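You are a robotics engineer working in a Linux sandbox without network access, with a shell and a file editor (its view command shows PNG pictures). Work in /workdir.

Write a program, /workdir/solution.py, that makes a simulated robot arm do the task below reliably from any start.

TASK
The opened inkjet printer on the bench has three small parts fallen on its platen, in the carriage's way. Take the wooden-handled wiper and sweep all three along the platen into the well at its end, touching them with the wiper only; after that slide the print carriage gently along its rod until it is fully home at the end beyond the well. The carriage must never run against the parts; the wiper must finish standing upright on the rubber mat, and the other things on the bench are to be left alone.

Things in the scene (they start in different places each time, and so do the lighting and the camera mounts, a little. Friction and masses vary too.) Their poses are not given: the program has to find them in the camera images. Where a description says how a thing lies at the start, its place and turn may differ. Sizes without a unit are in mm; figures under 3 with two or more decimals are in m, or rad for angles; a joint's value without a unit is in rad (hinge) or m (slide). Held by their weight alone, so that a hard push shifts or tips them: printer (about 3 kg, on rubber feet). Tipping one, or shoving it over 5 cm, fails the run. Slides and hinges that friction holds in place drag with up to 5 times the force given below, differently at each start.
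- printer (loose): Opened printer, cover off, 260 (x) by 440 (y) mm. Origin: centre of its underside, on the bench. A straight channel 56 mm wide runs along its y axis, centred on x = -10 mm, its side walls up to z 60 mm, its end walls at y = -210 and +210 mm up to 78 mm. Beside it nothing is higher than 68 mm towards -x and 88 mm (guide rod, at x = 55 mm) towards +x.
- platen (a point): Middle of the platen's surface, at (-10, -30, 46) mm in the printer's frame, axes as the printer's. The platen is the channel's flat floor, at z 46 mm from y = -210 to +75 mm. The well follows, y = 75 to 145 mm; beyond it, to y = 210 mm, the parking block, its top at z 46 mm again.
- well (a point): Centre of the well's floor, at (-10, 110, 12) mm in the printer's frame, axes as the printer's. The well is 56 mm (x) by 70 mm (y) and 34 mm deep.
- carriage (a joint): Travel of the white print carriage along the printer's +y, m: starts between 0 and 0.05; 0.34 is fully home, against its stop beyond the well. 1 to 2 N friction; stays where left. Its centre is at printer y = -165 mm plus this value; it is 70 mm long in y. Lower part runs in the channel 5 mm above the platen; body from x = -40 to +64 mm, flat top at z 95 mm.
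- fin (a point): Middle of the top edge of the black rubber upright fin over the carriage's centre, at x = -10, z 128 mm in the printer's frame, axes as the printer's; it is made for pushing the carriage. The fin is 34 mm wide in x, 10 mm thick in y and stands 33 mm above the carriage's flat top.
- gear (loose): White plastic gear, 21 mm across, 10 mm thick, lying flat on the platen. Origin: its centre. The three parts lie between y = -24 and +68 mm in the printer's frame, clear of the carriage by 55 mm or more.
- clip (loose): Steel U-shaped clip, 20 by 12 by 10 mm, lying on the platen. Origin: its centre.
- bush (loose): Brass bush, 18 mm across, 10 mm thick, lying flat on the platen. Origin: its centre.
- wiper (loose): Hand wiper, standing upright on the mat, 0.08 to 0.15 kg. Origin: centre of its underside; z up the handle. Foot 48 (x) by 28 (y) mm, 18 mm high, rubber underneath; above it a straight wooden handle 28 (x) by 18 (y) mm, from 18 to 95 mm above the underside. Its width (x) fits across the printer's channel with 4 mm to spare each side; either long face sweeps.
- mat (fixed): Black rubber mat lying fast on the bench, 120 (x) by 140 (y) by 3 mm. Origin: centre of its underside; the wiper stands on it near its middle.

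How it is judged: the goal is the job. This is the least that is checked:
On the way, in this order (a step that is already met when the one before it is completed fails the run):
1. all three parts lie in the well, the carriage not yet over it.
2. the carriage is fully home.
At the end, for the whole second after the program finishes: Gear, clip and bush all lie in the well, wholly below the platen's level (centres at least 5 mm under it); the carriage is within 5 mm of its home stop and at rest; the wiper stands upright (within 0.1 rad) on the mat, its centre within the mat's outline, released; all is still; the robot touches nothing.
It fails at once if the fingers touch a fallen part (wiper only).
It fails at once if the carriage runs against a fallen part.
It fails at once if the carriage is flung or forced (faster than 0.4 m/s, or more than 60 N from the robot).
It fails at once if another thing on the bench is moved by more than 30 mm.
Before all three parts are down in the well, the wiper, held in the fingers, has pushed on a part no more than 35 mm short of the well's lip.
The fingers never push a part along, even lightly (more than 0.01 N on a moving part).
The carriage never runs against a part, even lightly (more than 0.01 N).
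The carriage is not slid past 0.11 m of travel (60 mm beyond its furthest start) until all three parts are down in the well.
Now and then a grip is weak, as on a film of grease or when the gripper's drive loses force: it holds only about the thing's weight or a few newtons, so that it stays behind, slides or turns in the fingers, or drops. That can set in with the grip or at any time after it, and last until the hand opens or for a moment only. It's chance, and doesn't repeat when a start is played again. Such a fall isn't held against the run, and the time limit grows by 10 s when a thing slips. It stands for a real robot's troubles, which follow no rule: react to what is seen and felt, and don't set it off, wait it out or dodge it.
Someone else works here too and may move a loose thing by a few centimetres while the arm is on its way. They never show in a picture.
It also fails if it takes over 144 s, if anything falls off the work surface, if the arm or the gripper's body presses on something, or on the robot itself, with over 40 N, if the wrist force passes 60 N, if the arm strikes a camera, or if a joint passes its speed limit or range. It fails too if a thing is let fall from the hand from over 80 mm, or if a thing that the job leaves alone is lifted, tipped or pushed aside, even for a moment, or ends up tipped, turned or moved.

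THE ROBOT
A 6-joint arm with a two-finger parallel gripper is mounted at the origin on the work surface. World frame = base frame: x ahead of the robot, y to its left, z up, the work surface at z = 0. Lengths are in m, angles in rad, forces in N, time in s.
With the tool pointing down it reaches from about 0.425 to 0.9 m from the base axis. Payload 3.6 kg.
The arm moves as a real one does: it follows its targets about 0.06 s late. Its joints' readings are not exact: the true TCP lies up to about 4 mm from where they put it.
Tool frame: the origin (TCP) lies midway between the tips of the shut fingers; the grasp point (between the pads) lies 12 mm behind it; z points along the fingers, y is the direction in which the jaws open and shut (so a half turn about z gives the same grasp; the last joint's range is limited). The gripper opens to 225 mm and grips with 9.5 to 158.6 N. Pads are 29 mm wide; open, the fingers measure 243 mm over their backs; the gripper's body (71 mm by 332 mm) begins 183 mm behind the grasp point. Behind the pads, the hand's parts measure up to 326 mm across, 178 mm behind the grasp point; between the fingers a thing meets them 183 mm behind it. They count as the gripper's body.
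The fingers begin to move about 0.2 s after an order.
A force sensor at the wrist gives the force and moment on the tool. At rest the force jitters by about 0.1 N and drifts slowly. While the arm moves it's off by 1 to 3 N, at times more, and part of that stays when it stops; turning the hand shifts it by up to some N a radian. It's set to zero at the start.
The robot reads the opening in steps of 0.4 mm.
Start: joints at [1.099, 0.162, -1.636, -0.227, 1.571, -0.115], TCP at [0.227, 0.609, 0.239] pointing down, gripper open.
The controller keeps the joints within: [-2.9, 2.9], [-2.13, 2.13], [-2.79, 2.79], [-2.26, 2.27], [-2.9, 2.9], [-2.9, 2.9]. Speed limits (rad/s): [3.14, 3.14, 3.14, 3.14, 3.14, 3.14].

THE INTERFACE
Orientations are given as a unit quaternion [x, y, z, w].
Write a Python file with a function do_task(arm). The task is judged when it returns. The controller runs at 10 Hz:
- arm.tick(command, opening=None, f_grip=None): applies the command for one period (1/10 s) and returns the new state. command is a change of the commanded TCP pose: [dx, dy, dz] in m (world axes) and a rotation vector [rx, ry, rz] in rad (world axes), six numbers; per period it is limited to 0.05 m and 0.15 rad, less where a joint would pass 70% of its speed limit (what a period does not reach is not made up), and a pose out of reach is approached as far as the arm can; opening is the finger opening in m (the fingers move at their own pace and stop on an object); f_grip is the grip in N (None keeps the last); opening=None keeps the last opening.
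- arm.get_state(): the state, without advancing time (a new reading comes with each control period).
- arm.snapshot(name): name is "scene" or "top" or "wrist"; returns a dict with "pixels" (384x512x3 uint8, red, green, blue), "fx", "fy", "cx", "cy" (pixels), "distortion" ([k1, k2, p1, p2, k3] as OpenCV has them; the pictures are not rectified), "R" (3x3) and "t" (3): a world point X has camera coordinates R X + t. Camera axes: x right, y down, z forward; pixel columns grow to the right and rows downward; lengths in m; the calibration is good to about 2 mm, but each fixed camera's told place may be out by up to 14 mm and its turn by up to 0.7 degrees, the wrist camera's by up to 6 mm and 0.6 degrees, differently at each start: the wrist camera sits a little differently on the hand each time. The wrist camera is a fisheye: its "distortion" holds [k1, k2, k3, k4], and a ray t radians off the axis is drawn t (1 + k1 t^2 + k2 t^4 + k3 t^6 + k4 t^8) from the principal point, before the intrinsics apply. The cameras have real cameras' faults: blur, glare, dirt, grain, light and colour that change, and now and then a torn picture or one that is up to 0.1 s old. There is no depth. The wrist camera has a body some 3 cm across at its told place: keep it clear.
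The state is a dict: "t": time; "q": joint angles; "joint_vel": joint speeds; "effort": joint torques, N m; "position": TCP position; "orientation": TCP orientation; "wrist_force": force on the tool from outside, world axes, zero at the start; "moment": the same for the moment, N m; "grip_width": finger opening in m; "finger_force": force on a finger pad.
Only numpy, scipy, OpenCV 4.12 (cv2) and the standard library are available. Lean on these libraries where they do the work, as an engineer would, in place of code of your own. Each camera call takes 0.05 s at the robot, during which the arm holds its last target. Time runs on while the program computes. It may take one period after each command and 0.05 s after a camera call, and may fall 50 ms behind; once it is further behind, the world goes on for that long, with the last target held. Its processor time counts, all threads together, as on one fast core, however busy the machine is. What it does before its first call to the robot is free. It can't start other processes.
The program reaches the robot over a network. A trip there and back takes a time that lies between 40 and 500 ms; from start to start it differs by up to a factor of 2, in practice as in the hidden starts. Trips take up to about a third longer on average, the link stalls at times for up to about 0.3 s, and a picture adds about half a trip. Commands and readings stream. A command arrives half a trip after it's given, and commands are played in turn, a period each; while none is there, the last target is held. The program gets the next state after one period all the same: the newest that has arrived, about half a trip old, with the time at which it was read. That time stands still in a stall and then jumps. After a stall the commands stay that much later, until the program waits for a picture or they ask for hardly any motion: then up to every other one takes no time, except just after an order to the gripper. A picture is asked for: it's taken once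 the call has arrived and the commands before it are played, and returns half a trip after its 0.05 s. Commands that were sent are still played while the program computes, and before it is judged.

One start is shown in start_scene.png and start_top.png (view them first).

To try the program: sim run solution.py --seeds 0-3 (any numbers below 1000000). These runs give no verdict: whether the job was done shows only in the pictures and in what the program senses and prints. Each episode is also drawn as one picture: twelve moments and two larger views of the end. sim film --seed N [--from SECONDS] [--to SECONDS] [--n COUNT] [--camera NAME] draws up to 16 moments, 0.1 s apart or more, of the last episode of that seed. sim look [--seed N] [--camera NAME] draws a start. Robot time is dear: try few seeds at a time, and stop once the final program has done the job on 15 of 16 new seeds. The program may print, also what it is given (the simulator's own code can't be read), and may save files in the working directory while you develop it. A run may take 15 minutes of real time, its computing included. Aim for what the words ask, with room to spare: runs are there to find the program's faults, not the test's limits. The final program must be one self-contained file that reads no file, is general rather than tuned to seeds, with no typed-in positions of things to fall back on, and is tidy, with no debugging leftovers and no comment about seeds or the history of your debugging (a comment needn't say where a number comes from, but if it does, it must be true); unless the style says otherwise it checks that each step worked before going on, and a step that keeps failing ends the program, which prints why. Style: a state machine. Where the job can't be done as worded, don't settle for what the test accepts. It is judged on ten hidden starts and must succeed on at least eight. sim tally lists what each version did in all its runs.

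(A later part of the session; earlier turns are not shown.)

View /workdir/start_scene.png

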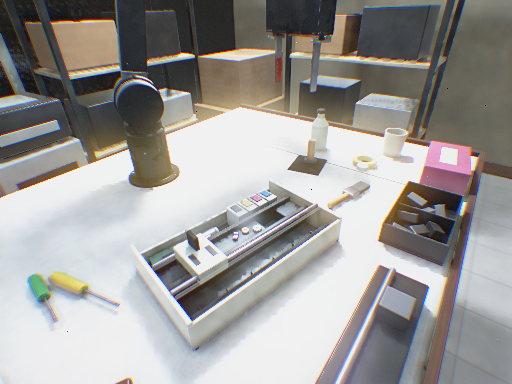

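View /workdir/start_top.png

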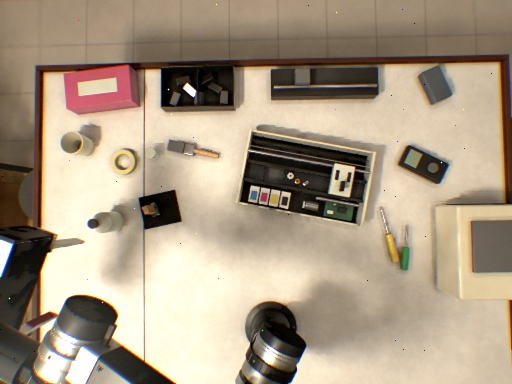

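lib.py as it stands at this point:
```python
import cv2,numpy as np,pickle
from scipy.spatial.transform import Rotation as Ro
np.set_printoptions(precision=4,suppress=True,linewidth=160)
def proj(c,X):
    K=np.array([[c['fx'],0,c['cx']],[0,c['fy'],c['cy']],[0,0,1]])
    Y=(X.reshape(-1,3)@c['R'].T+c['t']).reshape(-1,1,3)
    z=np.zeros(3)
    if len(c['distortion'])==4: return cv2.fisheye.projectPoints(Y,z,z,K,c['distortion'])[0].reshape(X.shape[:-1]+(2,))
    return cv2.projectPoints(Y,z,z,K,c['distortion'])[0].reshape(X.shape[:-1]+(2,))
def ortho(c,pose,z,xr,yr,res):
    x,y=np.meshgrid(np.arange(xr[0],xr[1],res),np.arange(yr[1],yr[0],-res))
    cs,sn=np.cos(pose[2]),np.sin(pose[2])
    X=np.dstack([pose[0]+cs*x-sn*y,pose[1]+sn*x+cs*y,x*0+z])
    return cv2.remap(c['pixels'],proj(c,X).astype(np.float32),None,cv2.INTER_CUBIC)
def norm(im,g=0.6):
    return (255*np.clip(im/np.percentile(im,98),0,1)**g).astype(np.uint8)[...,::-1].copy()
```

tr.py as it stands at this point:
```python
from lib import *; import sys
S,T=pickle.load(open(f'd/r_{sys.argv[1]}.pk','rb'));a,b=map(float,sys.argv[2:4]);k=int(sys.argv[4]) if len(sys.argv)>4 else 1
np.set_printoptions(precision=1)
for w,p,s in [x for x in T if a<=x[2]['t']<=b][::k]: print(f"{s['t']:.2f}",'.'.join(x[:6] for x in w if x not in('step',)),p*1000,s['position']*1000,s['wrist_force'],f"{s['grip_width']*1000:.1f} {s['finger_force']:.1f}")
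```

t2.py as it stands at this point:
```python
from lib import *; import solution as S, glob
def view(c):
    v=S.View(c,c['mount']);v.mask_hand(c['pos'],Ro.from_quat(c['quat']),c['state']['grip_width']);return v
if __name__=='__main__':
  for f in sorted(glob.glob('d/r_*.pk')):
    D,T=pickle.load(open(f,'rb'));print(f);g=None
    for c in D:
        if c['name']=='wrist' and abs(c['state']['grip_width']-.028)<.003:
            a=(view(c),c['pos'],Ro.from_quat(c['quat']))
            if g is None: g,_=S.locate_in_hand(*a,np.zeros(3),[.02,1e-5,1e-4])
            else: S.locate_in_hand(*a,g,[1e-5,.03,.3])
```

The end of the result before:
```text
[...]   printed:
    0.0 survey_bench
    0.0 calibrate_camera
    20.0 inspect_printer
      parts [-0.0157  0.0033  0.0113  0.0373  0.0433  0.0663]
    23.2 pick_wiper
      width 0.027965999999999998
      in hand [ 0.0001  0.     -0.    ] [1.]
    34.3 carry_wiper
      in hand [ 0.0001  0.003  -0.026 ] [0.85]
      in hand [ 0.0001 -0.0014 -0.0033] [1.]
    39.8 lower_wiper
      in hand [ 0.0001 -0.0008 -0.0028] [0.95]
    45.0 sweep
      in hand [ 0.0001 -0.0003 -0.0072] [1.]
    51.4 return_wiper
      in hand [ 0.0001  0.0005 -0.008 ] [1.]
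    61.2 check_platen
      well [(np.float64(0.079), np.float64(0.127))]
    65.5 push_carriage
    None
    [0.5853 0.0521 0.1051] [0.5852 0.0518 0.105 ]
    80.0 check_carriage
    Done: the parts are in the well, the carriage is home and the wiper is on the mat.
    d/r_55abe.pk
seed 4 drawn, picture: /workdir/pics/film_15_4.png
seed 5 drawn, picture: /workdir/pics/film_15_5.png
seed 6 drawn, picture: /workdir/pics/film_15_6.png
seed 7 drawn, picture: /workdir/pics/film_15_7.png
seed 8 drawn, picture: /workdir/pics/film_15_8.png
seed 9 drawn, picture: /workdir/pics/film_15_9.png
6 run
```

```bash
cd /workdir; cat > pk.py <<'E'
from lib import *; import sys,itertools
for n in sys.argv[1:]:
    S,T=pickle.load(open(f'd/r_{n}.pk','rb'))
    print(n,[(k[:9],round(max(np.linalg.norm(x[2]['wrist_force']) for x in g),1)) for k,g in itertools.groupby(T,lambda x:x[0][0])])
E
python3 pk.py 23c07 707e3 a9db1; python3 tr.py 23c07 55 60 2;  python3 tr.py 23c07 75 82 3
cat > t3.py <<'E'
from t2 import *;import sys
R=[]
for n in sys.argv[1:]:
    D,T=pickle.load(open(f'd/r_{n}.pk','rb'));I=[]
    for c in D:
        if c['name']=='wrist' and abs(c['state']['grip_width']-.028)<.003:
            v=view(c);I.append(cv2.resize(np.hstack([norm(v.rgb,.8)[180:245,222:272],np.dstack([np.clip(v.tan*400,0,255).astype(np.uint8)[180:245,235:260]]*3)]),None,fx=4,fy=4,interpolation=cv2.INTER_CUBIC))
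    R.append(np.hstack((I+[I[0]*0]*6)[:6]))
cv2.imwrite('m.png',np.vstack(R))
E
python3 t3.py 0854d 707e3 23c07 f856c a9db1 6f757
```

View /workdir/m.png

```text
23c07 [('survey_be', np.float64(0.0)), ('calibrate', np.float64(14.5)), ('inspect_p', np.float64(3.0)), ('pick_wipe', np.float64(6.9)), ('carry_wip', np.float64(5.3)), ('lower_wip', np.float64(3.8)), ('sweep', np.float64(2.8)), ('return_wi', np.float64(27.6)), ('check_pla', np.float64(3.6)), ('push_carr', np.float64(13.3)), ('check_car', np.float64(14.6))]
707e3 [('survey_be', np.float64(0.0)), ('calibrate', np.float64(5.3)), ('inspect_p', np.float64(6.2)), ('pick_wipe', np.float64(13.5)), ('carry_wip', np.float64(5.4)), ('lower_wip', np.float64(1.9)), ('sweep', np.float64(2.9)), ('return_wi', np.float64(4.0)), ('check_pla', np.float64(3.4)), ('push_carr', np.float64(15.7)), ('check_car', np.float64(4.1))]
a9db1 [('survey_be', np.float64(0.0)), ('calibrate', np.float64(9.9)), ('inspect_p', np.float64(3.9)), ('pick_wipe', np.float64(9.5)), ('carry_wip', np.float64(12.8)), ('lower_wip', np.float64(2.8)), ('sweep', np.float64(2.6)), ('return_wi', np.float64(12.1)), ('check_pla', np.float64(10.0)), ('push_carr', np.float64(10.9)), ('check_car', np.float64(3.3))]
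55.96 return.move [383.8 352.   66.6] [383.7 352.5  69.5] [-0.7  0.3 -1.1] 28.0 15.0
56.13 return.move [383.8 352.   57. ] [383.7 352.5  69.4] [-0.8  0.3 -1.2] 28.0 15.0
56.33 return.move [383.8 352.   47.4] [383.7 352.5  69.4] [-0.8  0.2 -1.1] 28.0 15.0
56.58 return.push.move [383.8 352.   44.2] [384.1 352.8  68.6] [-0.4  0.4  0.1] 28.0 15.0
56.81 return.push.move [383.8 352.   42.6] [383.7 352.6  58.1] [-0.6  0.3 -1. ] 28.0 15.0
56.98 return.push.move [383.8 352.   41.1] [383.9 352.3  49.9] [-0.4  0.4 -1.2] 28.0 15.0
57.20 return.push.move [383.8 352.   39.5] [383.8 352.3  45.1] [-1.   0.5 -1. ] 28.0 15.0
57.35 return.push.wait [383.8 352.   39.5] [384.  352.3  44.2] [-0.8  0.4 -1.3] 28.0 15.0
57.52 return.push.wait [383.8 352.   39.5] [383.9 352.3  42.7] [-0.7  0.4 -0.7] 28.0 15.0
57.65 return.push.wait [383.8 352.   39.5] [383.9 352.3  41.7] [-0.6  0.4 -1.2] 28.0 15.0
58.00 return.push.move [383.8 352.   40.6] [384.2 352.6  40.6] [-15.1  -3.8  22.8] 28.0 15.0
58.19 return.finger.wait [383.8 352.   40.6] [384.2 352.6  40.6] [-15.1  -3.9  22.7] 28.0 15.0
58.33 return.finger.wait [383.8 352.   40.6] [384.2 352.6  40.6] [-14.8  -3.8  22.5] 28.0 15.0
58.49 return.finger.wait [383.8 352.   40.6] [384.2 352.6  40.6] [-15.1  -3.8  22.4] 28.0 15.0
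58.80 return.finger.wait [383.8 352.   40.6] [384.2 352.5  40.6] [-1.8  1.1 -1.1] 33.3 0.0
58.92 return.finger.wait [383.8 352.   40.6] [384.2 352.5  40.6] [-0.6 -0.2  0.4] 49.2 0.0
59.17 return.finger.wait [383.8 352.   40.6] [383.5 352.   40.1] [-0.7  0.2  0.2] 81.1 0.0
59.39 return.rise.move [383.8 352.   45.1] [383.  351.7  39.7] [-0.5  0.3  0.2] 85.0 0.0
59.57 return.rise.move [383.8 352.   67.6] [382.8 351.6  39.6] [-0.7  0.3  0.3] 85.0 0.0
59.76 return.rise.move [383.8 352.   94.6] [382.9 351.6  40. ] [-0.9  0.3  0.1] 85.0 0.0
60.00 return.rise.move [383.8 352.  121.5] [382.1 351.   42.4] [-0.5  0.6 -1.3] 85.0 0.0
75.08 push_c.push.move [468.7   3.8 108.6] [467.2 -38.9 111.4] [-1.1 -4.8  6.2] 0.4 2.7
75.37 push_c.push.move [469.7  21.6 108. ] [468.2 -22.1 111. ] [-2.3 -5.1  5.7] 0.4 2.7
75.68 push_c.push.move [470.6  39.5 107.3] [469.1  -3.2 111.2] [ 2.  -4.9 -3.2] 0.4 2.6
75.97 push_c.push.move [471.6  57.3 106.7] [469.8  13.7 111.6] [ 0.5 -4.5 -2.5] 0.4 2.7
76.23 push_c.push.move [472.5  75.1 106.1] [470.1  29.7 110.7] [ 1.2 -5.5  5. ] 0.4 2.7
76.56 push_c.push.move [473.5  93.  105.5] [468.6  49.1 107.8] [ 1.2 -4.9  4.5] 0.4 2.7
76.87 push_c.push.wait [473.9 101.9 105.1] [468.7  67.4 106.5] [-0.6 -5.1  5.5] 0.4 2.7
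77.04 push_c.push.wait [473.9 101.9 105.1] [469.2  77.7 106.1] [-1.3 -5.6  6. ] 0.4 2.7
77.47 push_c.push.wait [473.9 101.9 105.1] [470.4 100.2 105.2] [-0.9 -3.2  5.5] 0.4 2.5
77.77 push_c.push.move [474.  102.5 105.1] [470.4 100.5 105.2] [-1.1 -4.5  5.2] 0.4 2.5
78.01 push_c.push.move [474.  103.1 105.1] [470.4 100.5 105.2] [-1.1 -4.4  5.1] 0.4 2.5
78.38 push_c.push.move [474.  103.7 105.1] [470.4 100.9 105.2] [ 2.2 -4.8  3.9] 0.4 2.5
78.55 push_c.push.move [474.1 104.2 105.1] [470.3 101.3 105.2] [ 3.  -4.5  2. ] 0.4 2.5
78.94 push_c.push.move [474.1 104.8 105.1] [470.6 102.2 105. ] [-3.1 -5.   5.3] 0.4 2.5
79.27 push_c.push.move [474.1 105.4 105.1] [470.6 102.8 105. ] [-2.9 -4.6  4.8] 0.4 2.5
79.49 push_c.push.move [474.2 106.  105.1] [470.6 103.2 105. ] [-2.5 -4.9  5.2] 0.4 2.5
79.85 push_c.push.move [474.2 106.6 105. ] [470.7 103.9 104.9] [-2.3 -4.6  5.2] 0.4 2.5
80.17 push_c.push.move [474.2 107.1 105. ] [470.7 104.5 104.9] [-2.3 -4.5  5.5] 0.4 2.5
80.47 push_c.push.move [474.3 107.7 105. ] [470.7 105.1 104.9] [-2.3 -4.5  5.5] 0.4 2.5
80.76 push_c.push.move [474.3 108.3 105. ] [470.7 105.6 104.9] [-2.  -4.8  5.5] 0.4 2.5
80.93 push_c.push.move [474.3 108.9 105. ] [470.7 105.9 104.9] [-1.7 -4.4  5.6] 0.4 2.5
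81.38 push_c.move [474.  102.2 105.2] [470.8 106.5 104.9] [-3.2 -8.1  7.2] 0.4 4.3
81.55 push_c.move [473.4  90.9 105.5] [470.8 106.5 104.9] [-4.3 -9.5  8.3] 0.4 4.9
81.92 check_.rise.move [473.4  90.9 132.8] [470.9 106.1 104.9] [-0.9  2.6 -0.8] 0.4 0.0
Traceback (most recent call last):
  File "/workdir/t3.py", line 7, in <module>
    v=view(c);I.append(cv2.resize(np.hstack([norm(v.rgb,.8)[180:245,222:272],np.dstack([np.clip(v.tan*400,0,255).astype(np.uint8)[180:245,235:260]]*3)]),None,fx=4,fy=4,interpolation=cv2.INTER_CUBIC))
                                                  ^^^^^
AttributeError: 'View' object has no attribute 'rgb'
```

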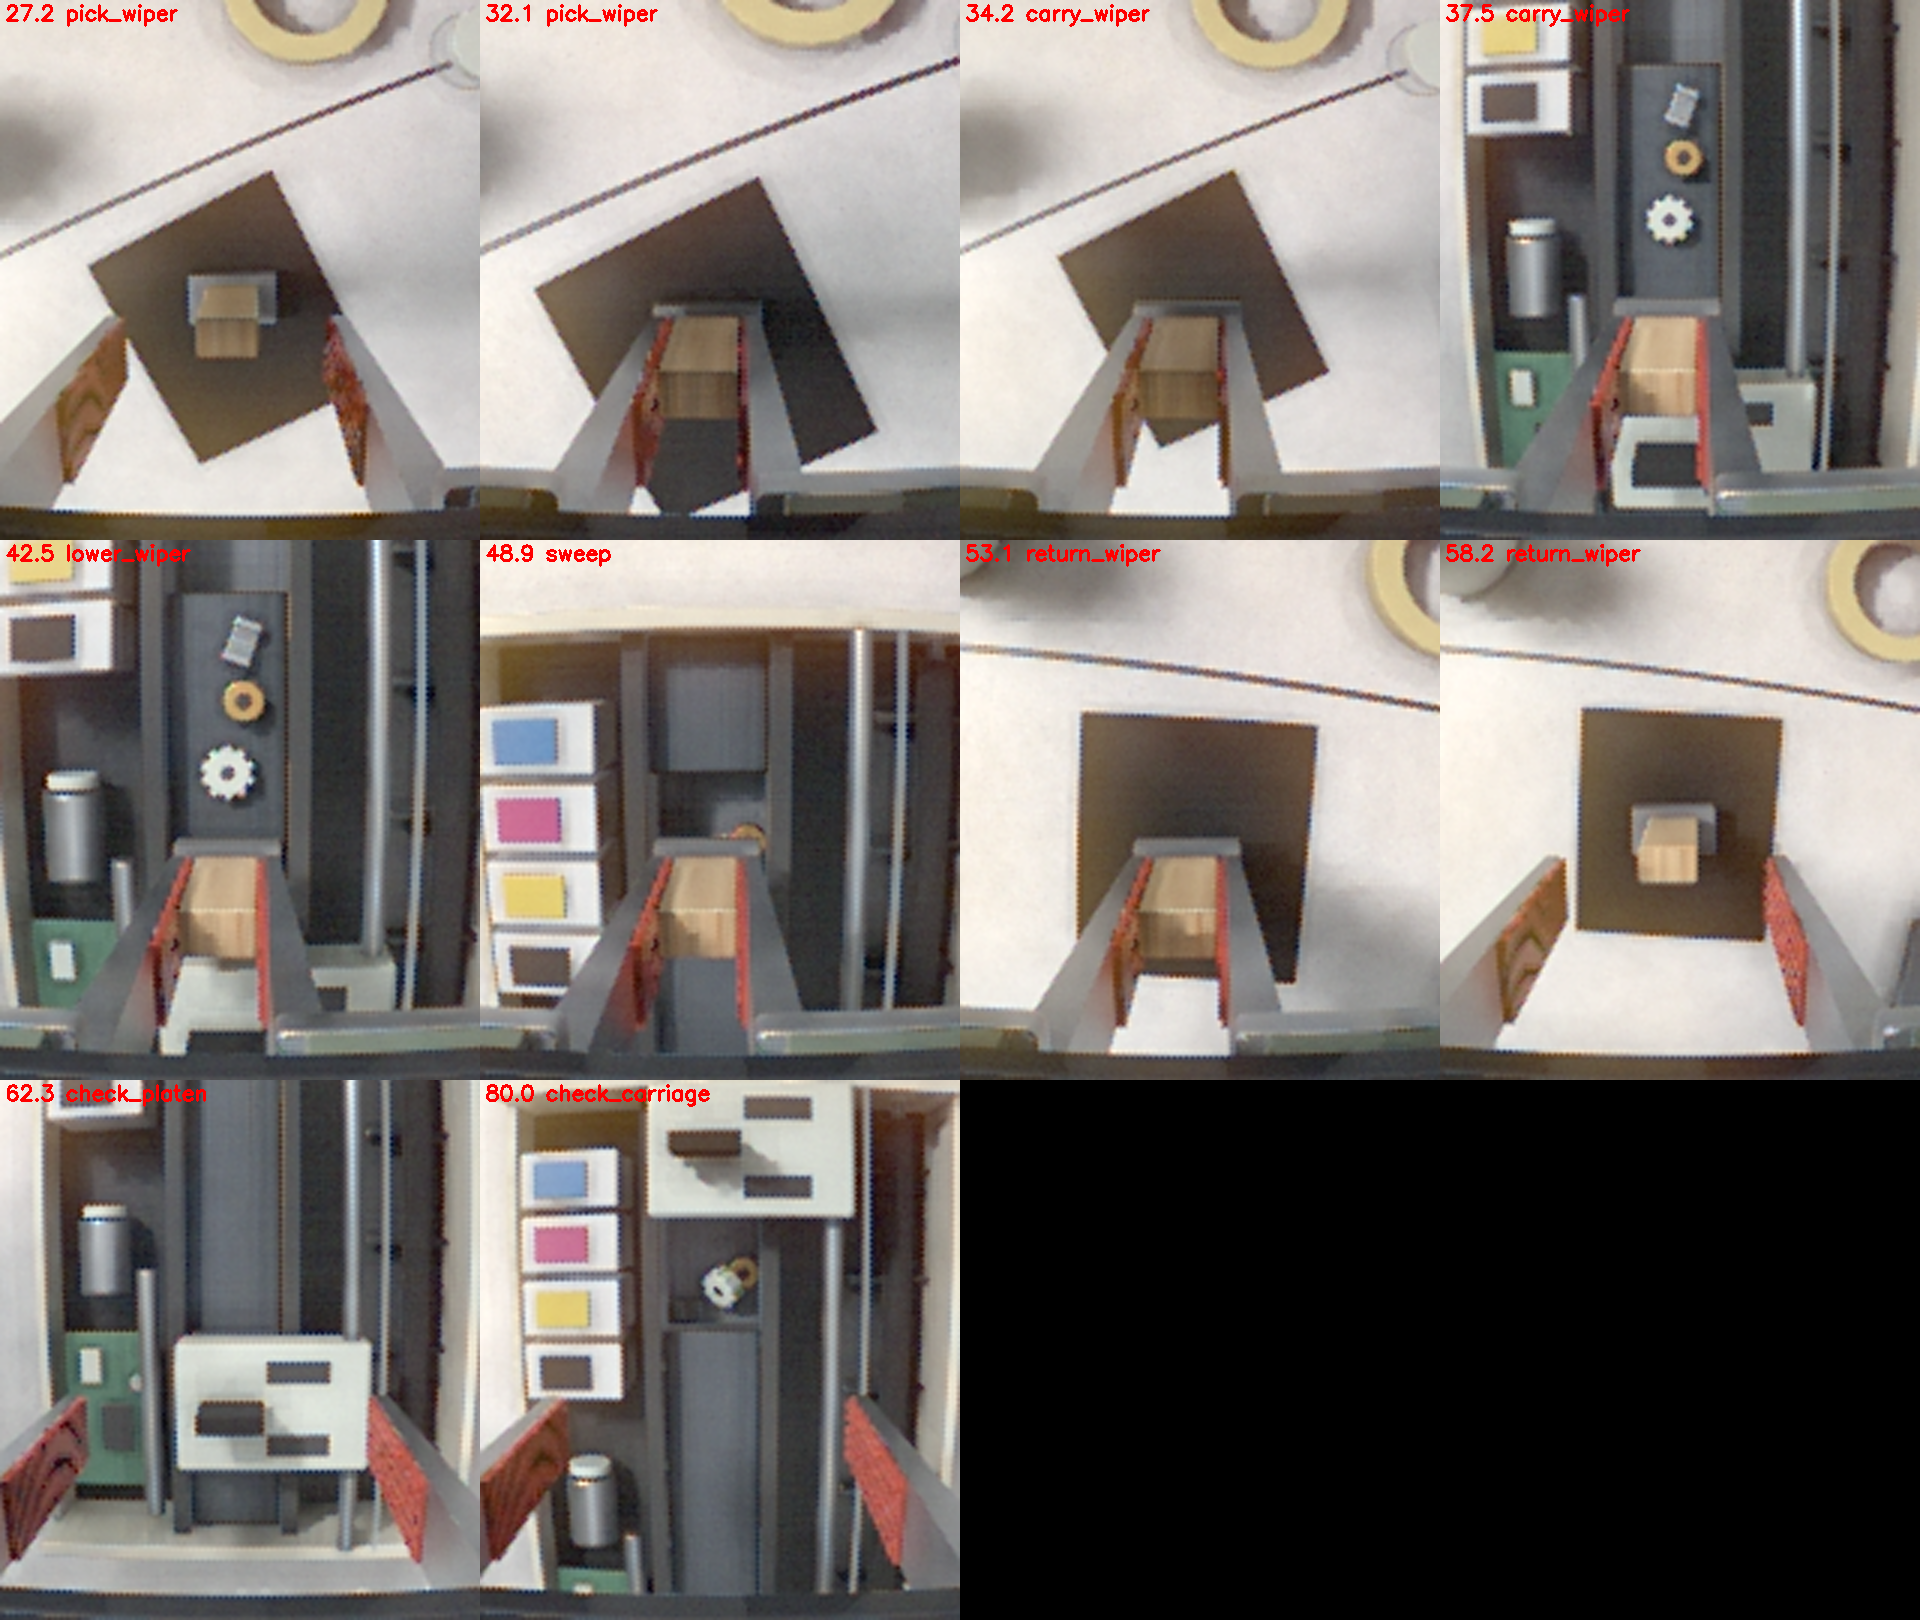

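```bash
cd /workdir; sed -i "s/norm(v.rgb,.8)/norm(c['pixels'],.8)/" t3.py; python3 t3.py 0854d 707e3 23c07 f856c a9db1 6f757; python3 tr.py 23c07 29.5 36 2
```

View /workdir/m.png

```text
29.52 pick_w.push.move [371.6 353.4  76. ] [375.2 357.  113.4] [0.3 1.4 3.8] 85.0 0.0
29.73 pick_w.push.move [371.6 353.4  64.6] [373.1 355.5  98.9] [-1.2  0.4 -0.2] 85.0 0.0
29.86 pick_w.push.move [371.6 353.4  53.2] [372.2 354.9  92.1] [-0.9  0.3  0.9] 85.0 0.0
29.98 pick_w.push.move [371.6 353.4  41.8] [371.8 354.6  85.1] [-0.1  0.3  0.5] 85.0 0.0
30.33 pick_w.push.wait [371.6 353.4  39. ] [371.7 353.8  70.4] [-0.8  0.2  0.8] 85.0 0.0
30.52 pick_w.push.wait [371.6 353.4  39. ] [371.8 353.6  59.3] [-1.2 -0.4  0.7] 85.0 0.0
30.72 pick_w.push.wait [371.6 353.4  39. ] [371.8 353.6  48.4] [-0.9  0.4 -0.7] 85.0 0.0
30.84 pick_w.push.wait [371.6 353.4  39. ] [371.7 353.5  41.8] [-0.4  0.2 -1.2] 85.0 0.0
31.12 pick_w.finger [371.6 353.4  39. ] [371.7 353.5  39.3] [-1.   0.3  0.4] 85.0 0.0
31.31 pick_w.finger.wait [371.6 353.4  39. ] [371.7 353.5  39.3] [-0.9  0.3  0.5] 85.0 0.0
31.52 pick_w.finger.wait [371.6 353.4  39. ] [371.7 353.5  39.3] [-0.9 -0.   0.4] 85.0 0.0
31.70 pick_w.finger.wait [371.6 353.4  39. ] [371.7 353.5  39.3] [-0.9  0.3  0.7] 85.0 0.0
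31.93 pick_w.finger.wait [371.6 353.4  39. ] [371.7 353.5  39.2] [-1.   0.7  0.2] 70.4 0.0
32.12 pick_w.finger.wait [371.6 353.4  39. ] [371.7 353.5  39.3] [-1.   0.7  0.3] 44.6 0.0
32.30 pick_w.finger.wait [371.6 353.4  39. ] [371.7 353.5  39.3] [-0.3  0.1  0.8] 28.7 15.0
32.49 pick_w.finger.wait [371.6 353.4  39. ] [371.7 353.5  39.3] [-0.2  0.8  0.6] 28.7 15.0
32.68 pick_w.look.wait [371.6 353.4  39. ] [371.7 353.5  39.3] [-0.6  0.5  0.3] 28.7 15.0
32.88 pick_w.look.wait [371.6 353.4  39. ] [371.7 353.5  39.3] [-0.3  0.6  0.6] 28.7 15.0
33.93 carry_.rise.move [371.6 353.4  43.6] [371.7 353.5  39.3] [-0.6  0.4  0.6] 28.7 15.0
34.13 carry_.rise.move [371.6 353.4  66.7] [371.7 353.5  39.3] [-0.3  0.4  0.5] 28.7 15.0
34.33 carry_.rise.move [371.6 353.4  94.4] [371.7 353.5  39.3] [-0.4  0.6  0.4] 28.7 15.0
34.46 carry_.rise.move [371.6 353.4 122.1] [371.7 353.5  39.3] [-0.4  0.5  0.7] 28.7 15.0
34.63 carry_.rise.move [371.6 353.4 136. ] [368.4 351.2  45.6] [-0.6  0.7 -2.8] 28.7 15.0
34.98 carry_.look.wait [371.6 353.4 136. ] [369.1 351.7  90.3] [-0.2  0.6 -1.5] 28.7 15.0
35.13 carry_.look.wait [371.6 353.4 136. ] [369.4 351.9 111.1] [-0.5  1.  -1.3] 28.7 15.0
```

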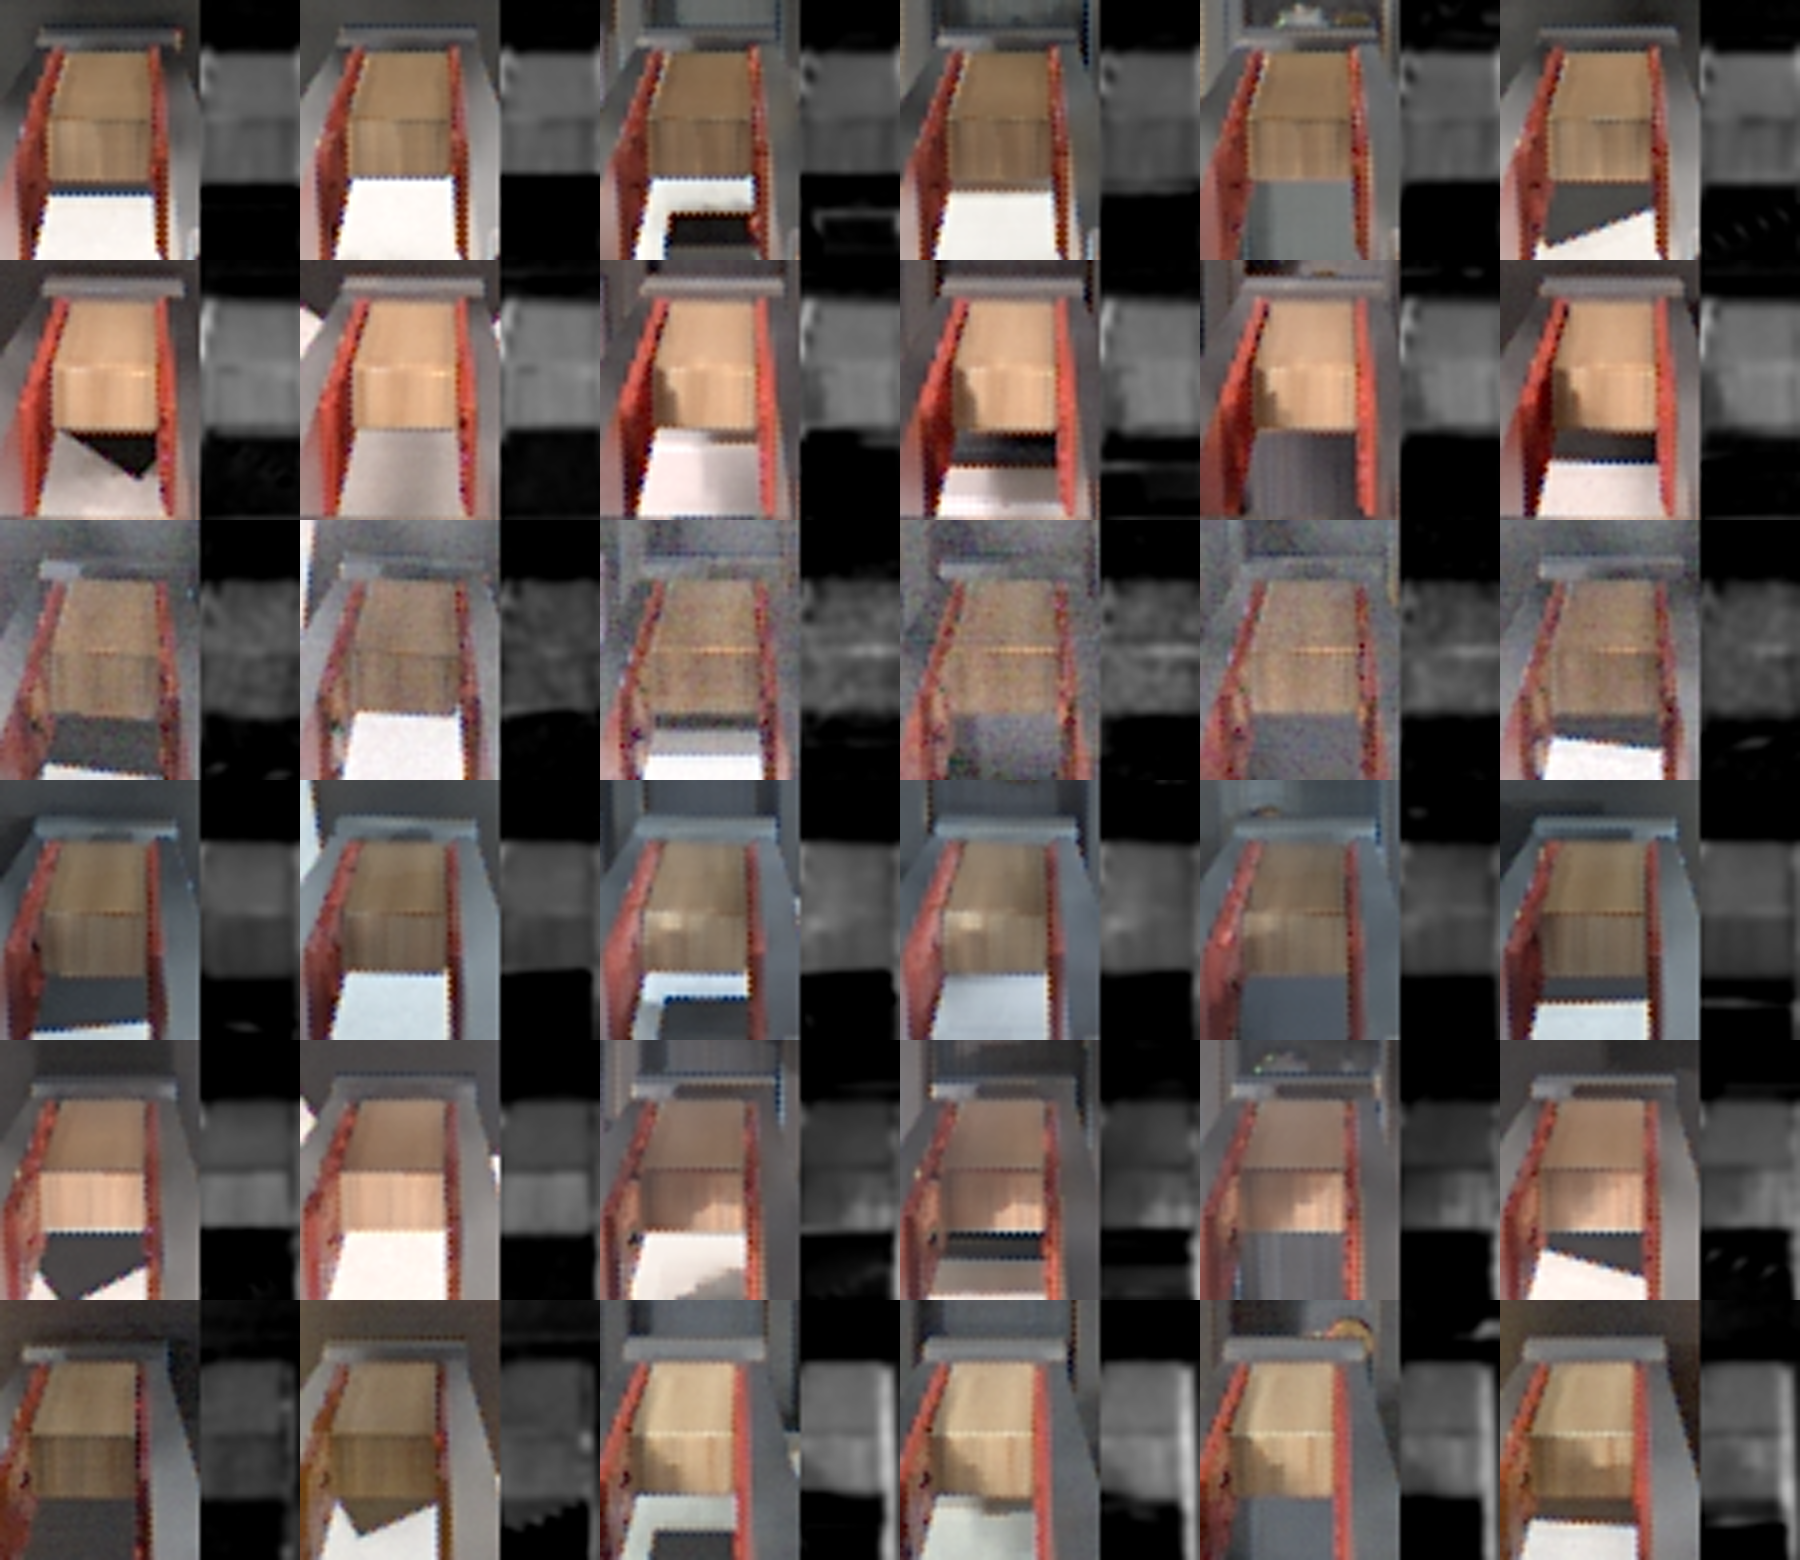

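```bash
cd /workdir; python3 - <<'E'
from lib import *;import glob
np.set_printoptions(precision=1,linewidth=220)
for f in sorted(glob.glob('d/r_*.pk')):
    S,T=pickle.load(open(f,'rb'))
    X=[x for x in T if x[0][:2]==['sweep','push']]
    if 'd2b09' in f: continue
    F=np.array([x[2]['wrist_force'] for x in X]);F=F-F[:3].mean(0);P=np.array([x[2]['position'] for x in X])
    print(f,'z',(P[:,2].min()-.082)*1e3//.1/10,(P[:,2].max()-.082)*1e3//.1/10,'minFF',min(x[2]['finger_force'] for x in T if x[0][0] in('carry_wiper','sweep','lower_wiper')));print(F[::2,2]);print(F[::2,1])
I=[]
for f in sorted(glob.glob('d/r_*.pk')):
    S,T=pickle.load(open(f,'rb'))
    if S[-1]['who'][0]=='check_carriage': I.append(cv2.resize(norm(S[-1]['pixels'],.7)[115:185,215:285],None,fx=5,fy=5,interpolation=cv2.INTER_CUBIC))
I+=[I[0]*0]
cv2.imwrite('m.png',np.vstack([np.hstack(I[:5]),np.hstack(I[5:10])]))
E
```

View /workdir/m.png

```text
d/r_0854d.pk z 1.3 4.0 minFF 14.96630609035492
[ 0.   0.  -0.1 -0.1 -0.5 -0.5 -0.2 -0.  -0.3 -0.1  0.3 -0.2 -0.1 -0.1 -0.4  0.2 -0.  -0.3 -0.2 -0.1 -0.1 -0.4 -0.  -0.3 -0.1]
[ 0.  -0.   0.1 -0.4 -0.2  0.1 -0.3 -0.1 -0.6 -0.2 -0.4  0.1 -0.1 -0.1  0.   0.2  0.  -0.3 -0.6  0.3 -0.  -0.1  0.4  0.4  1.3]
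d/r_23c07.pk z 2.3 4.3 minFF 14.922377318143845
[-0.1  0.  -0.   0.1  0.2 -0.5 -0.2 -0.1  0.1 -0.3 -0.3 -0.3  0.1 -0.1  0.  -0.4 -0.1 -0.5 -0.7  0.   0.1  0.2  0.1  0.  -0.  -0.2]
[ 0.2 -0.1 -0.   1.9  0.2  0.5  0.3 -0.3  0.  -0.4 -0.3 -0.2 -0.  -0.  -0.1 -0.1 -0.   0.1  0.2  0.1 -0.3 -0.2 -0.3 -0.3 -0.1  2.1]
d/r_55abe.pk z 2.2 4.9 minFF 14.888841658830643
[-0.1  0.2  0.2  0.  -0.2 -0.9  0.1  0.5  0.  -0.1 -0.3 -0.   0.2  0.  -0.1  0.1 -0.   1.1 -0.2 -0.2 -0.1  0.   0.1 -0.1 -0.2]
[-0.1 -0.   0.   0.6  0.2 -0.1 -0.1  0.1 -1.   0.1 -0.1  0.  -0.5  0.1  0.1  0.5 -0.1 -0.1  0.1 -0.5  0.   0.3 -0.2 -0.4 -0.3]
d/r_6f757.pk z 2.2 4.5 minFF 14.98717948794365
[ 0.   0.2  0.  -0.4  0.4  0.5  0.1  0.2 -0.2  0.2 -0.1 -0.   0.   0.1  0.4  0.1 -0.1 -0.   0.   0.6 -0.3 -0.2  0.1  0.5  0.3  0.1]
[ 0.  -0.  -1.8  0.5  0.3 -0.5 -0.6 -0.4  0.   0.2 -0.  -0.5 -0.1  0.2 -0.3 -0.4 -0.2  0.2 -0.1  0.2 -0.  -0.2  0.3 -0.  -0.1  0.3]
d/r_707e3.pk z 3.2 5.1 minFF 14.743391275405884
[ 0.1 -0.   0.1 -0.2 -0.8 -0.8  0.  -0.5 -0.4 -0.3 -0.2 -0.5  0.1 -0.1 -0.1 -0.4  0.2  0.1 -1.2 -0.5  0.1 -0.2  0.3 -0.3 -0.2]
[ 0.   0.1 -0.7  0.1 -0.2  0.1 -0.7  0.2  0.5 -0.4  0.1 -0.   0.2  0.3 -0.3  0.2 -0.2 -0.2  0.2 -0.   0.1 -0.3  0.   0.3  0.4]
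d/r_7c1d9.pk z 1.6 4.1 minFF 14.993912279605865
[-0.1  0.2  0.   0.2 -0.4  0.6  0.2 -0.1  0.1  1.  -0.1  0.4  0.3 -0.1 -0.  -0.1 -0.1  0.2 -0.3  0.7  0.3 -0.5  0.2 -0.1  0.1]
[ 0.  -0.2  0.1  0.2 -0.2 -0.3 -0.1  0.  -0.6  0.   0.   0.2  0.2  0.5  1.1  0.3  0.1 -0.1 -0.3  0.2  0.1 -0.  -0.3 -0.  -0.3]
d/r_a9db1.pk z 1.7 4.5 minFF 14.971904307603836
[ 0.2 -0.1  0.4  0.1 -0.2  0.4 -0.4 -0.1 -0.5  0.  -0.2  0.2  0.3 -0.5  0.2 -0.2  0.4  0.   0.1  0.1  0.2  0.1 -0.1 -0.1  0.2]
[ 0.1  0.  -0.8 -0.2 -0.2 -0.1  0.5 -0.2 -0.6 -0.4  0.2  0.3  0.2 -0.3  0.1  0.1 -0.1 -0.6  0.3  0.5 -0.2 -0.4 -0.2 -0.7  1.4]
d/r_e357b.pk z 1.0 4.0 minFF 14.744854867458344
[-0.1  0.   0.1  0.1 -0.3 -0.1 -0.   0.4 -0.2  0.1 -0.2 -0.3 -0.1 -0.8 -0.  -0.3 -0.1 -0.2 -0.6  0.3  0.4 -0.2 -0.3 -0.   0.  -0.2]
[-0.1  0.1  0.1 -0.1 -0.6 -0.3 -0.3  0.2 -0.   0.   0.5 -0.6 -0.5 -0.2 -0.4  0.4 -1.   0.1  0.1 -0.2  0.  -0.2 -0.7 -0.  -0.2  0.2]
d/r_f856c.pk z 1.3 4.0 minFF 14.89523470401764
[-0.  -0.   0.6  1.   0.1  0.1 -0.1 -0.1 -0.3 -0.1  0.3 -0.4  0.  -0.1 -0.3  0.1 -0.3  0.2 -0.1 -0.   0.2 -0.3  0.6 -0.2  0.2 -0.3]
[-0.2  0.  -0.5  0.5  0.6 -0.1 -0.3  0.1 -0.2  0.2  0.4  0.5 -0.2 -0.4  0.   0.2 -0.   0.5 -1.  -0.2  0.   0.5  0.2 -0.  -0.2  0.4]
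```

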